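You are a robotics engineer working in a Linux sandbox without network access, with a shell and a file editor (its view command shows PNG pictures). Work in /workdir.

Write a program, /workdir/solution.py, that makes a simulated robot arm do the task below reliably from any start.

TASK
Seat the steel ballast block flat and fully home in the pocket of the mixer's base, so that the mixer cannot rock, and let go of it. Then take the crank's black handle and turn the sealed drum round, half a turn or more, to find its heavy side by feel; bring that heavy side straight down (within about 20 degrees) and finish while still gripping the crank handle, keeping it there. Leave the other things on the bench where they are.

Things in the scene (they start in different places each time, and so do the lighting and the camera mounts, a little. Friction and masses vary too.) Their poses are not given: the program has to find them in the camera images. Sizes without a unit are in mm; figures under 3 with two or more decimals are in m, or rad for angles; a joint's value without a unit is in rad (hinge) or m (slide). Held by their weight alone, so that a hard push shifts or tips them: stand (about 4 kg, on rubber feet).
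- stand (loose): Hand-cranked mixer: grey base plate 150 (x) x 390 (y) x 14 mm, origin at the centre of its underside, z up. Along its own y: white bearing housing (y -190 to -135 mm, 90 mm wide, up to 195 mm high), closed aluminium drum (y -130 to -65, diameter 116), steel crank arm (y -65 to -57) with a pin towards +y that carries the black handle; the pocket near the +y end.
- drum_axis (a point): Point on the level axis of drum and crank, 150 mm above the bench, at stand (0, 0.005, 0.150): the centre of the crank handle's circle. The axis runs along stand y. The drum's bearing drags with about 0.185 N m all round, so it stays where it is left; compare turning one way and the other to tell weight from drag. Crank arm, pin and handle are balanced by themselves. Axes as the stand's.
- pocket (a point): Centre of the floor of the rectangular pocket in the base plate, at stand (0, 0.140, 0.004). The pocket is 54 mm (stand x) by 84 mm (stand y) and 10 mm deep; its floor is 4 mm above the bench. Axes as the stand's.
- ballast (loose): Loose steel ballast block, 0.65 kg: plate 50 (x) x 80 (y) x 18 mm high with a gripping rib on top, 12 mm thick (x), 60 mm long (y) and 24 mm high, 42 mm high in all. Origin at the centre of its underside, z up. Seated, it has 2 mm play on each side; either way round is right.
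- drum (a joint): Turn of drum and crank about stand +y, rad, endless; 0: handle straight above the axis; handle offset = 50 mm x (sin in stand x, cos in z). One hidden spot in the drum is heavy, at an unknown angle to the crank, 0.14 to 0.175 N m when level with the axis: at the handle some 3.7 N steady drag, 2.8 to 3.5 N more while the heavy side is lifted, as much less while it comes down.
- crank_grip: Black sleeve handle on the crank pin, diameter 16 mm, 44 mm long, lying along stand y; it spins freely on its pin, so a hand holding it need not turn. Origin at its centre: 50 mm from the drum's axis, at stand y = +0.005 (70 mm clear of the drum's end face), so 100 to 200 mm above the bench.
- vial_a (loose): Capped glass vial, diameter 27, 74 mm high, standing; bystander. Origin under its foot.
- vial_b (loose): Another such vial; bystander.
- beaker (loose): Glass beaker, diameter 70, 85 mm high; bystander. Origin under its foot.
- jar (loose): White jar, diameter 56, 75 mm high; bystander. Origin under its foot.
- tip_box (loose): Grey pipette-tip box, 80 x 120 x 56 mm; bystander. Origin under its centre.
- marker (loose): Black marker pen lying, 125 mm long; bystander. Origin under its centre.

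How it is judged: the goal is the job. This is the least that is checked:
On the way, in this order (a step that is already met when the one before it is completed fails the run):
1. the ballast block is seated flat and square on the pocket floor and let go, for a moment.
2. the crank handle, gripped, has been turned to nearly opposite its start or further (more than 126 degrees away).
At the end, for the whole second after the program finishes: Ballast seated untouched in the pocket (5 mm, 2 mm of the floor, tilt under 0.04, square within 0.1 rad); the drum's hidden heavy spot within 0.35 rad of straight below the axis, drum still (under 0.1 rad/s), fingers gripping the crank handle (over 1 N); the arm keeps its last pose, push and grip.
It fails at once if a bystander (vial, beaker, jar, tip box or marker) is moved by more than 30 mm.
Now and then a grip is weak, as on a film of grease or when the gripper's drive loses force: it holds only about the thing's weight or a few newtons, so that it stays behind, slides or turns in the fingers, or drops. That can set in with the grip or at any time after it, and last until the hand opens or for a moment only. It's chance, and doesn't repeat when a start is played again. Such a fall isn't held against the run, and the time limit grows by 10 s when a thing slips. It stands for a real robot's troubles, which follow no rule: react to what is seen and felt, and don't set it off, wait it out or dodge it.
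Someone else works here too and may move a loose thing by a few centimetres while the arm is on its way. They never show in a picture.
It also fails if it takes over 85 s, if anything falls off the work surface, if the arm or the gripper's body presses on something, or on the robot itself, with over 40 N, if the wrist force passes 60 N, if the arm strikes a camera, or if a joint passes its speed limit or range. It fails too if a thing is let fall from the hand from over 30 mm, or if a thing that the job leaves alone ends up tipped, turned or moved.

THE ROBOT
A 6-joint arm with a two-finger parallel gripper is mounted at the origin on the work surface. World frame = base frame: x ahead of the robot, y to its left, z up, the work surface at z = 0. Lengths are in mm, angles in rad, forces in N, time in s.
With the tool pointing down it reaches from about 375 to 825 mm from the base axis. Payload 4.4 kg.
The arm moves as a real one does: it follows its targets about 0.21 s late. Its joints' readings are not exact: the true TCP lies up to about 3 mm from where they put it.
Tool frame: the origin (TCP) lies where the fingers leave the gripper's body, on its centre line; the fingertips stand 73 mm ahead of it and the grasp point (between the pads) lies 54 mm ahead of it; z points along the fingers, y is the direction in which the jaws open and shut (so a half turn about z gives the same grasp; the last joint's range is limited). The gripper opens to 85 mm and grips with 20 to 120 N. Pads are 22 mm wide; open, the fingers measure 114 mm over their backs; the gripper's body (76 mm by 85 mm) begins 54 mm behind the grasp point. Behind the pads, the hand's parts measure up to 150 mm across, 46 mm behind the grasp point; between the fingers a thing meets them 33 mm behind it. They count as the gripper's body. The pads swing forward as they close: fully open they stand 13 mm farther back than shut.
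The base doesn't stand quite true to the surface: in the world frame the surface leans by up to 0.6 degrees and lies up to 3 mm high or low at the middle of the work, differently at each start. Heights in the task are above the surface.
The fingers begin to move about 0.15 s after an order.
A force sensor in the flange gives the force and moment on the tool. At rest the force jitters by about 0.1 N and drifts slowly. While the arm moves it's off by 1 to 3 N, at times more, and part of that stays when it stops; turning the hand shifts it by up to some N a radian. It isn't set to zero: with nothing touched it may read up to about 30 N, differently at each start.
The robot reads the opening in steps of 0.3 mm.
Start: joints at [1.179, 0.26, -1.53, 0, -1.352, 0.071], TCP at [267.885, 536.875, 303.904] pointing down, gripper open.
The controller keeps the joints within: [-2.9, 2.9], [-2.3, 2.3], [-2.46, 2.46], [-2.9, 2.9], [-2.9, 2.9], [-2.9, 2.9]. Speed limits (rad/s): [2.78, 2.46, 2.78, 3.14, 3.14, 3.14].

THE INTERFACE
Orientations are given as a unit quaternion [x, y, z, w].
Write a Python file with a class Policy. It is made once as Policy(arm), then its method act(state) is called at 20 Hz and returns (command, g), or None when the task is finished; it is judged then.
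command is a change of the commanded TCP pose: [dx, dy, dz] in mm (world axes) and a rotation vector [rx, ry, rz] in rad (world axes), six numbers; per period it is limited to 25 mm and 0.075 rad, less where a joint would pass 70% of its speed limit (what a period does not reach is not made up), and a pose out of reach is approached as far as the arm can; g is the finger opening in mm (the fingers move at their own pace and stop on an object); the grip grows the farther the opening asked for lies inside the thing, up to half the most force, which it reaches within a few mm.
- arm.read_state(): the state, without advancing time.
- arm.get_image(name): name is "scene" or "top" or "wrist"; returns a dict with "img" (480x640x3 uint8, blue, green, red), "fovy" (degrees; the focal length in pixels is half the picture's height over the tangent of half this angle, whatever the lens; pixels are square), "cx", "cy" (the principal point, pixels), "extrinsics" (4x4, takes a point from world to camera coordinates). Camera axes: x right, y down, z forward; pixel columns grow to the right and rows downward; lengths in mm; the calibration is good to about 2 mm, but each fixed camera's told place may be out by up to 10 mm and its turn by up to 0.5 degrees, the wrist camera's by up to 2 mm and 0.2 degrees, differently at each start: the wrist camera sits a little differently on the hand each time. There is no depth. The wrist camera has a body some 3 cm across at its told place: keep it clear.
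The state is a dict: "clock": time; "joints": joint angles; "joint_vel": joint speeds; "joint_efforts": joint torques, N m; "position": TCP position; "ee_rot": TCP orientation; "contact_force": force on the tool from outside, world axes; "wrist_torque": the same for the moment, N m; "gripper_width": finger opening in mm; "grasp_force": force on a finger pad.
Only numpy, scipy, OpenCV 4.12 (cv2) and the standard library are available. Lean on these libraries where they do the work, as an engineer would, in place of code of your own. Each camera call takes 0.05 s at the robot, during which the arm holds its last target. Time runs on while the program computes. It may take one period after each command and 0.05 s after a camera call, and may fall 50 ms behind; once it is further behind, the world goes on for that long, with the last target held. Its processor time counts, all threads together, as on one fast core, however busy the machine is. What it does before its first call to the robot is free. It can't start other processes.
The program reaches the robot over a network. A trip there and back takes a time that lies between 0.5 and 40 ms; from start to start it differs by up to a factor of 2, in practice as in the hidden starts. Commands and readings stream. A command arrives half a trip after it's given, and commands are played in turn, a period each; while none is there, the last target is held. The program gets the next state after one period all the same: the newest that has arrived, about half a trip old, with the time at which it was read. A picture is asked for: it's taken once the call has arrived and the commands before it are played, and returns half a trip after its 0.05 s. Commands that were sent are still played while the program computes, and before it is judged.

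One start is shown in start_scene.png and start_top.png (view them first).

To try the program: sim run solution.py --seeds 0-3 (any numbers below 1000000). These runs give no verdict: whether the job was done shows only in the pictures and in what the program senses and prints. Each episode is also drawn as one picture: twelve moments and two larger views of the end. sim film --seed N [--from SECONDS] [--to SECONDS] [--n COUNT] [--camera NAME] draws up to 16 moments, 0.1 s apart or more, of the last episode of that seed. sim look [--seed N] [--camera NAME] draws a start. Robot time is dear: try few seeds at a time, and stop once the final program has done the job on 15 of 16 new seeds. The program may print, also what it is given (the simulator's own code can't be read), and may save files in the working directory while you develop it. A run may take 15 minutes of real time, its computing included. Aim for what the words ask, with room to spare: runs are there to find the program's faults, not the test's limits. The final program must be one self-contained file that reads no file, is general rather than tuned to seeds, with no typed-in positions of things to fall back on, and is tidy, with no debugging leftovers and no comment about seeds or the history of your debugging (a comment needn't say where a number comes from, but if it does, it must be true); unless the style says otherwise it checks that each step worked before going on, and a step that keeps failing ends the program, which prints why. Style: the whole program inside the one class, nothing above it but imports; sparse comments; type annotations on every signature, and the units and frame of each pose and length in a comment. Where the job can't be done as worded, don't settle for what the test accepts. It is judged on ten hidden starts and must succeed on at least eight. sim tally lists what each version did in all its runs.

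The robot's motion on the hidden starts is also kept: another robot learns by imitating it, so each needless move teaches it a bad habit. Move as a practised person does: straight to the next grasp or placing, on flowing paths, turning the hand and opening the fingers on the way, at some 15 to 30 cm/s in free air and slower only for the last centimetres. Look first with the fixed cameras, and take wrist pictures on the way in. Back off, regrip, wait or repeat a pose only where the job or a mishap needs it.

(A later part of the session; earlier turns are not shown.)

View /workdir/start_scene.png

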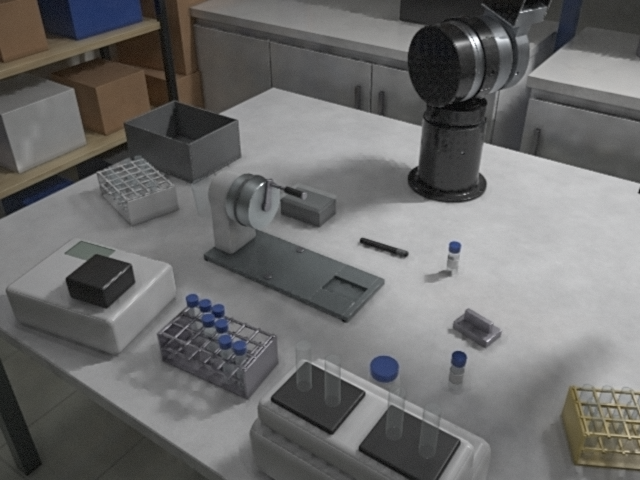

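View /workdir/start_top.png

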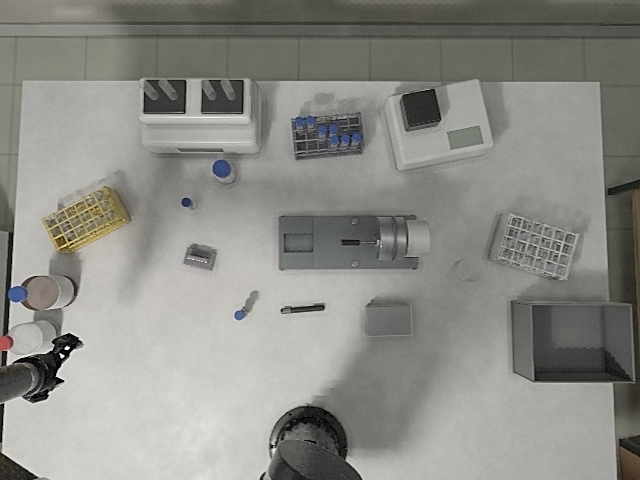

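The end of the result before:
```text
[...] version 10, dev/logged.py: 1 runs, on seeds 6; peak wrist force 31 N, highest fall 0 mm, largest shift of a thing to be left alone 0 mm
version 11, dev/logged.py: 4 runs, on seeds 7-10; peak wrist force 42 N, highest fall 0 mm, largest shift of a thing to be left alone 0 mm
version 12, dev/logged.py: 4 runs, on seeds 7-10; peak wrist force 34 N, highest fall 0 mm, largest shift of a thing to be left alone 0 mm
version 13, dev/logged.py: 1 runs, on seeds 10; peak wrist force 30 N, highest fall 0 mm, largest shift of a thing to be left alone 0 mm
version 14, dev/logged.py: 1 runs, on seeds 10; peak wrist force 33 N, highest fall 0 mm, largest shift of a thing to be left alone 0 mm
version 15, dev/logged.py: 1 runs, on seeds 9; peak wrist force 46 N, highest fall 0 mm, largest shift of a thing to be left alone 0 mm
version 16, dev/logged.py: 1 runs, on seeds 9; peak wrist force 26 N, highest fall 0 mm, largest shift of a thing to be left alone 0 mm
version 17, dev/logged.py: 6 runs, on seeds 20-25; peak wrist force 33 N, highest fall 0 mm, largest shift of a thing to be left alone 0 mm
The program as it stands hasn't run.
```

```bash
cd /workdir && sed -n 720,740p solution.py; cat dev/t2.py dev/pl.py; cat > dev/t9.py <<'E'
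import sys;sys.path.insert(0,'dev')
from t2 import *
from pl import load,panel
H=[]
for k in range(24):
    try: D=load(k)
    except Exception as e: print(k,e);continue
    S=D['stand'];P.mount=D['mount']
    for i,(n,t,d,st) in enumerate(D['shots']):
        if n!='wrist' or i<4: continue
        T=np.linalg.inv(d['extrinsics'])@P.mount
        p=P._apply(np.linalg.inv(S),T[:3,3])
        if abs(p[1]-5)<25 and p[2]>200:
            print(k,i,round(t,1),p.round(),st['gripper_width'])
            H.append((k,i,d,st,S,P.mount))
pickle.dump(H,open('data/h.pkl','wb'))
E
OMP_NUM_THREADS=1 python3 dev/t9.py
```

```text
                if (yield from self._grip(15.0)) and (yield from self._crank(zero)):
                    return
            yield from self._let_go()
        raise RuntimeError("the crank could not be held and turned")
import pickle,time,sys; sys.path.insert(0,'.')
from solution import *
np.set_printoptions(precision=2,suppress=True,linewidth=200)
class Arm:
    def get_image(s,n): return s.d
arm=Arm();P=Policy(arm)
def V(d): arm.d=d;return P._view('x')
def draw(v,m,T,im,z=1):
    for a,b,f,o in m.edges:
        if f@(P._apply(np.linalg.inv(T),v.eye)-a)<0: continue
        q=P._pixels(v,P._apply(T,[a,b]))*z+(z-1)/2;cv2.line(im,*[tuple(np.int32(x*16)) for x in q],(0,0,255),1,cv2.LINE_AA,4)
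def fmt(T): return f'{T[:3,3]} yaw {P._yaw(T):.3f} tilt {T[2,:2]}'
if __name__=='__main__':
  for k in range(12):
    d=pickle.load(open(f'data/g{k}.pkl','rb'));top,sc=V(d['top']),V(d['scene']);t=time.time()
    c=P._search(top,P.stand_model,np.array([550,0,0.]),280,np.radians(np.arange(-180,180,4)),4,2)
    c=[(a,)+P._fit(top,P.stand_model,T,5,.5,.035) for a,T in c];print(k,'stand',round(time.time()-t,2),*[f'{a:.2f} {b:.2f} {fmt(T)}' for a,b,T in c])
    S=c[0][2];a,S2=P._search(sc,P.stand_model,S[:3,3],40,[P._yaw(S)],2.5,1)[0];b,S2=P._fit(sc,P.stand_model,S2,3,.5,.02)
    an=np.linspace(-np.pi,np.pi,360);h1,h2=P._handle_contrast(top,S,an),P._handle_contrast(sc,S2,an)
    print('   scene',f'{a:.2f} {b:.2f}',fmt(S2),np.array([(an[h.argmax()],h.max()) for h in (h1,h2,h1+h2)]).ravel())
    t=time.time();c=P._search(top,P.ballast_model,np.array([500,0,0.]),450,np.radians(np.arange(-90,90,9)),2.8,12)
    o=[]
    for a,T in c:
        b,T=P._fit(top,P.ballast_model,T,3,.5,.08);a2,T2=P._search(sc,P.ballast_model,T[:3,3]+S2[:3,3]-S[:3,3],14,[P._yaw(T)],2.,1)[0];b2,T2=P._fit(sc,P.ballast_model,T2,3,.5,.05)
        o.append([a,b,a2,b2,*T[:2,3],P._yaw(T)])
    o=np.array(o);print(time.time()-t,o[np.argsort(-o[:,:4].sum(1))][:4])
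  for k in (0,1):
    L,Sh=pickle.load(open(f'data/e{k}.pkl','rb'));I=[]
    S=P._search(V(Sh[0][2]),P.stand_model,np.array([550,0,0.]),280,np.radians(np.arange(-90,90,4)),4,2)[0][1]
    for n,tag,im,st in Sh[2:]:
        v=V(im);t=time.time()
        if tag=='ballast': m=P.ballast_model;c=P._search(v,m,np.r_[Sh[4][3]['position'][:2],0],70,np.radians(np.arange(-90,90,6)),1.5,2);r=[P._fit(v,m,T,5,6,.06) for a,T in c]
        else: m=P.stand_model;c=P._search(v,m,S[:3,3],60,P._yaw(S)+np.radians(np.arange(-10,10,2)),2,2);r=[P._fit(v,m,T,4,6,.02) for a,T in c]
        b,T=max(r,key=lambda x:x[0]);print(tag,round(time.time()-t,3),np.array([[x[0] for x in c],[x[0] for x in r]]).ravel(),fmt(T),P._apply(T,P.POCKET) if m is P.stand_model else '')
        if tag=='handle': h=P._handle_contrast(v,T,an);print('   ',an[h.argmax()],h.max())
        o=v.colour.copy();draw(v,m,T,o);I.append(o)
    I+=[I[0]*0];cv2.imwrite(f'pics/e{k}.png',np.vstack([np.hstack(I[r*3:r*3+3]) for r in range(3)]))
import cv2,numpy as np
C=[(0,0,220),(0,150,0),(220,0,0),(0,0,0),(200,0,200),(0,170,220)]
def panel(t,Y,title,W=1500,H=210):
    Y=np.asarray(Y,float).reshape(len(t),-1);im=np.full((H,W,3),255,np.uint8);lo,hi=np.nanmin(Y),np.nanmax(Y);hi+=1e-6
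    fx=lambda x:50+(x-t.min())/(np.ptp(t))*(W-60);fy=lambda y:H-15-(y-lo)/(hi-lo)*(H-25)
    def ticks(a,b,n):
        s=10**np.floor(np.log10((b-a)/n));s*=[m for m in(1,2,5,10) if (b-a)/(s*m)<=n][0];return np.arange(np.ceil(a/s)*s,b,s)
    for y in ticks(lo,hi,8): cv2.line(im,(50,int(fy(y))),(W,int(fy(y))),(220,)*3);cv2.putText(im,f'{round(y,4):g}',(2,int(fy(y))+4),0,.4,(0,0,0))
    for x in ticks(t.min(),t.max(),30): cv2.line(im,(int(fx(x)),0),(int(fx(x)),H-15),(220,)*3);cv2.putText(im,f'{round(x,3):g}',(int(fx(x))-8,H-3),0,.4,(0,0,0))
    for i in range(Y.shape[1]): cv2.polylines(im,[np.int32(np.c_[fx(t),fy(np.nan_to_num(Y[:,i],nan=lo))]*8)],False,C[i],1,cv2.LINE_AA,3)
    cv2.putText(im,title,(60,14),0,.5,(0,0,0));return im

import pickle
def load(k):
    D=dict(log=[],shots=[],fits=[],felt=[]);f=open(f'/workdir/data/r{k}.pkl','rb')
    while True:
        try: a,b,c,d,e=pickle.load(f)
        except Exception: return D
        D['log'].append(a);D['shots']+=b;D['fits']+=c;D['felt']+=d;D.update(e)
7 9 12.3 [ -1.   7. 271.] 45.864000000000004
7 10 12.3 [ -1.   7. 282.] 45.864000000000004
9 9 20.6 [ 53.   6. 216.] 13.923000000000002
11 10 13.5 [ 35.   6. 260.] 45.864000000000004
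11 13 21.2 [-44.   6. 205.] 45.864000000000004
11 21 29.2 [-46.  29. 254.] 45.864000000000004
11 29 37.1 [-46.  29. 254.] 45.864000000000004
14 10 18.6 [ -4.   5. 249.] 13.923000000000002
14 13 30.9 [ 42.   5. 250.] 13.923000000000002
14 16 41.7 [ 17.   5. 253.] 14.196
14 19 52.3 [-15.   5. 248.] 14.196
14 22 66.8 [ 31.   6. 250.] 13.923000000000002
14 25 77.7 [  8.   5. 253.] 14.196
15 10 19.1 [ 15.   7. 256.] 13.923000000000002
15 13 30.4 [ 13.   6. 254.] 14.196
15 16 41.8 [ 12.   6. 254.] 14.196
15 19 53.1 [  9.   6. 254.] 14.196
15 22 64.4 [  7.   6. 255.] 13.923000000000002
15 25 75.8 [  5.   5. 254.] 14.196
16 9 10.1 [-17.  30. 281.] 45.864000000000004
16 10 19.1 [-12.   1. 252.] 13.923000000000002
16 13 31.3 [ 28.   3. 254.] 13.923000000000002
16 16 42.1 [  8.   4. 254.] 13.923000000000002
16 19 53.3 [  4.   4. 255.] 13.923000000000002
16 22 65.1 [ 27.   5. 251.] 13.923000000000002
17 10 11.6 [-26.   3. 246.] 14.469000000000001
17 11 20.3 [ 25.   4. 252.] 13.923000000000002
17 14 24.1 [ 26.   4. 247.] 14.469000000000001
17 19 44.4 [-18.   4. 250.] 13.923000000000002
17 22 48.2 [-17.   5. 251.] 14.469000000000001
17 23 56.8 [ 22.   6. 252.] 13.923000000000002
17 26 60.5 [ 22.   5. 248.] 14.469000000000001
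17 31 80.4 [  0.   5. 254.] 13.923000000000002
18 13 13.9 [ 14.   5. 253.] 14.469000000000001
19 10 11.3 [ 15.   5. 252.] 13.923000000000002
20 10 11.3 [-28.   5. 246.] 14.469000000000001
21 10 11.5 [ 33.   5. 242.] 14.469000000000001
22 10 11.4 [ 18.   5. 252.] 13.923000000000002
23 10 11.5 [-30.   5. 244.] 14.469000000000001
```

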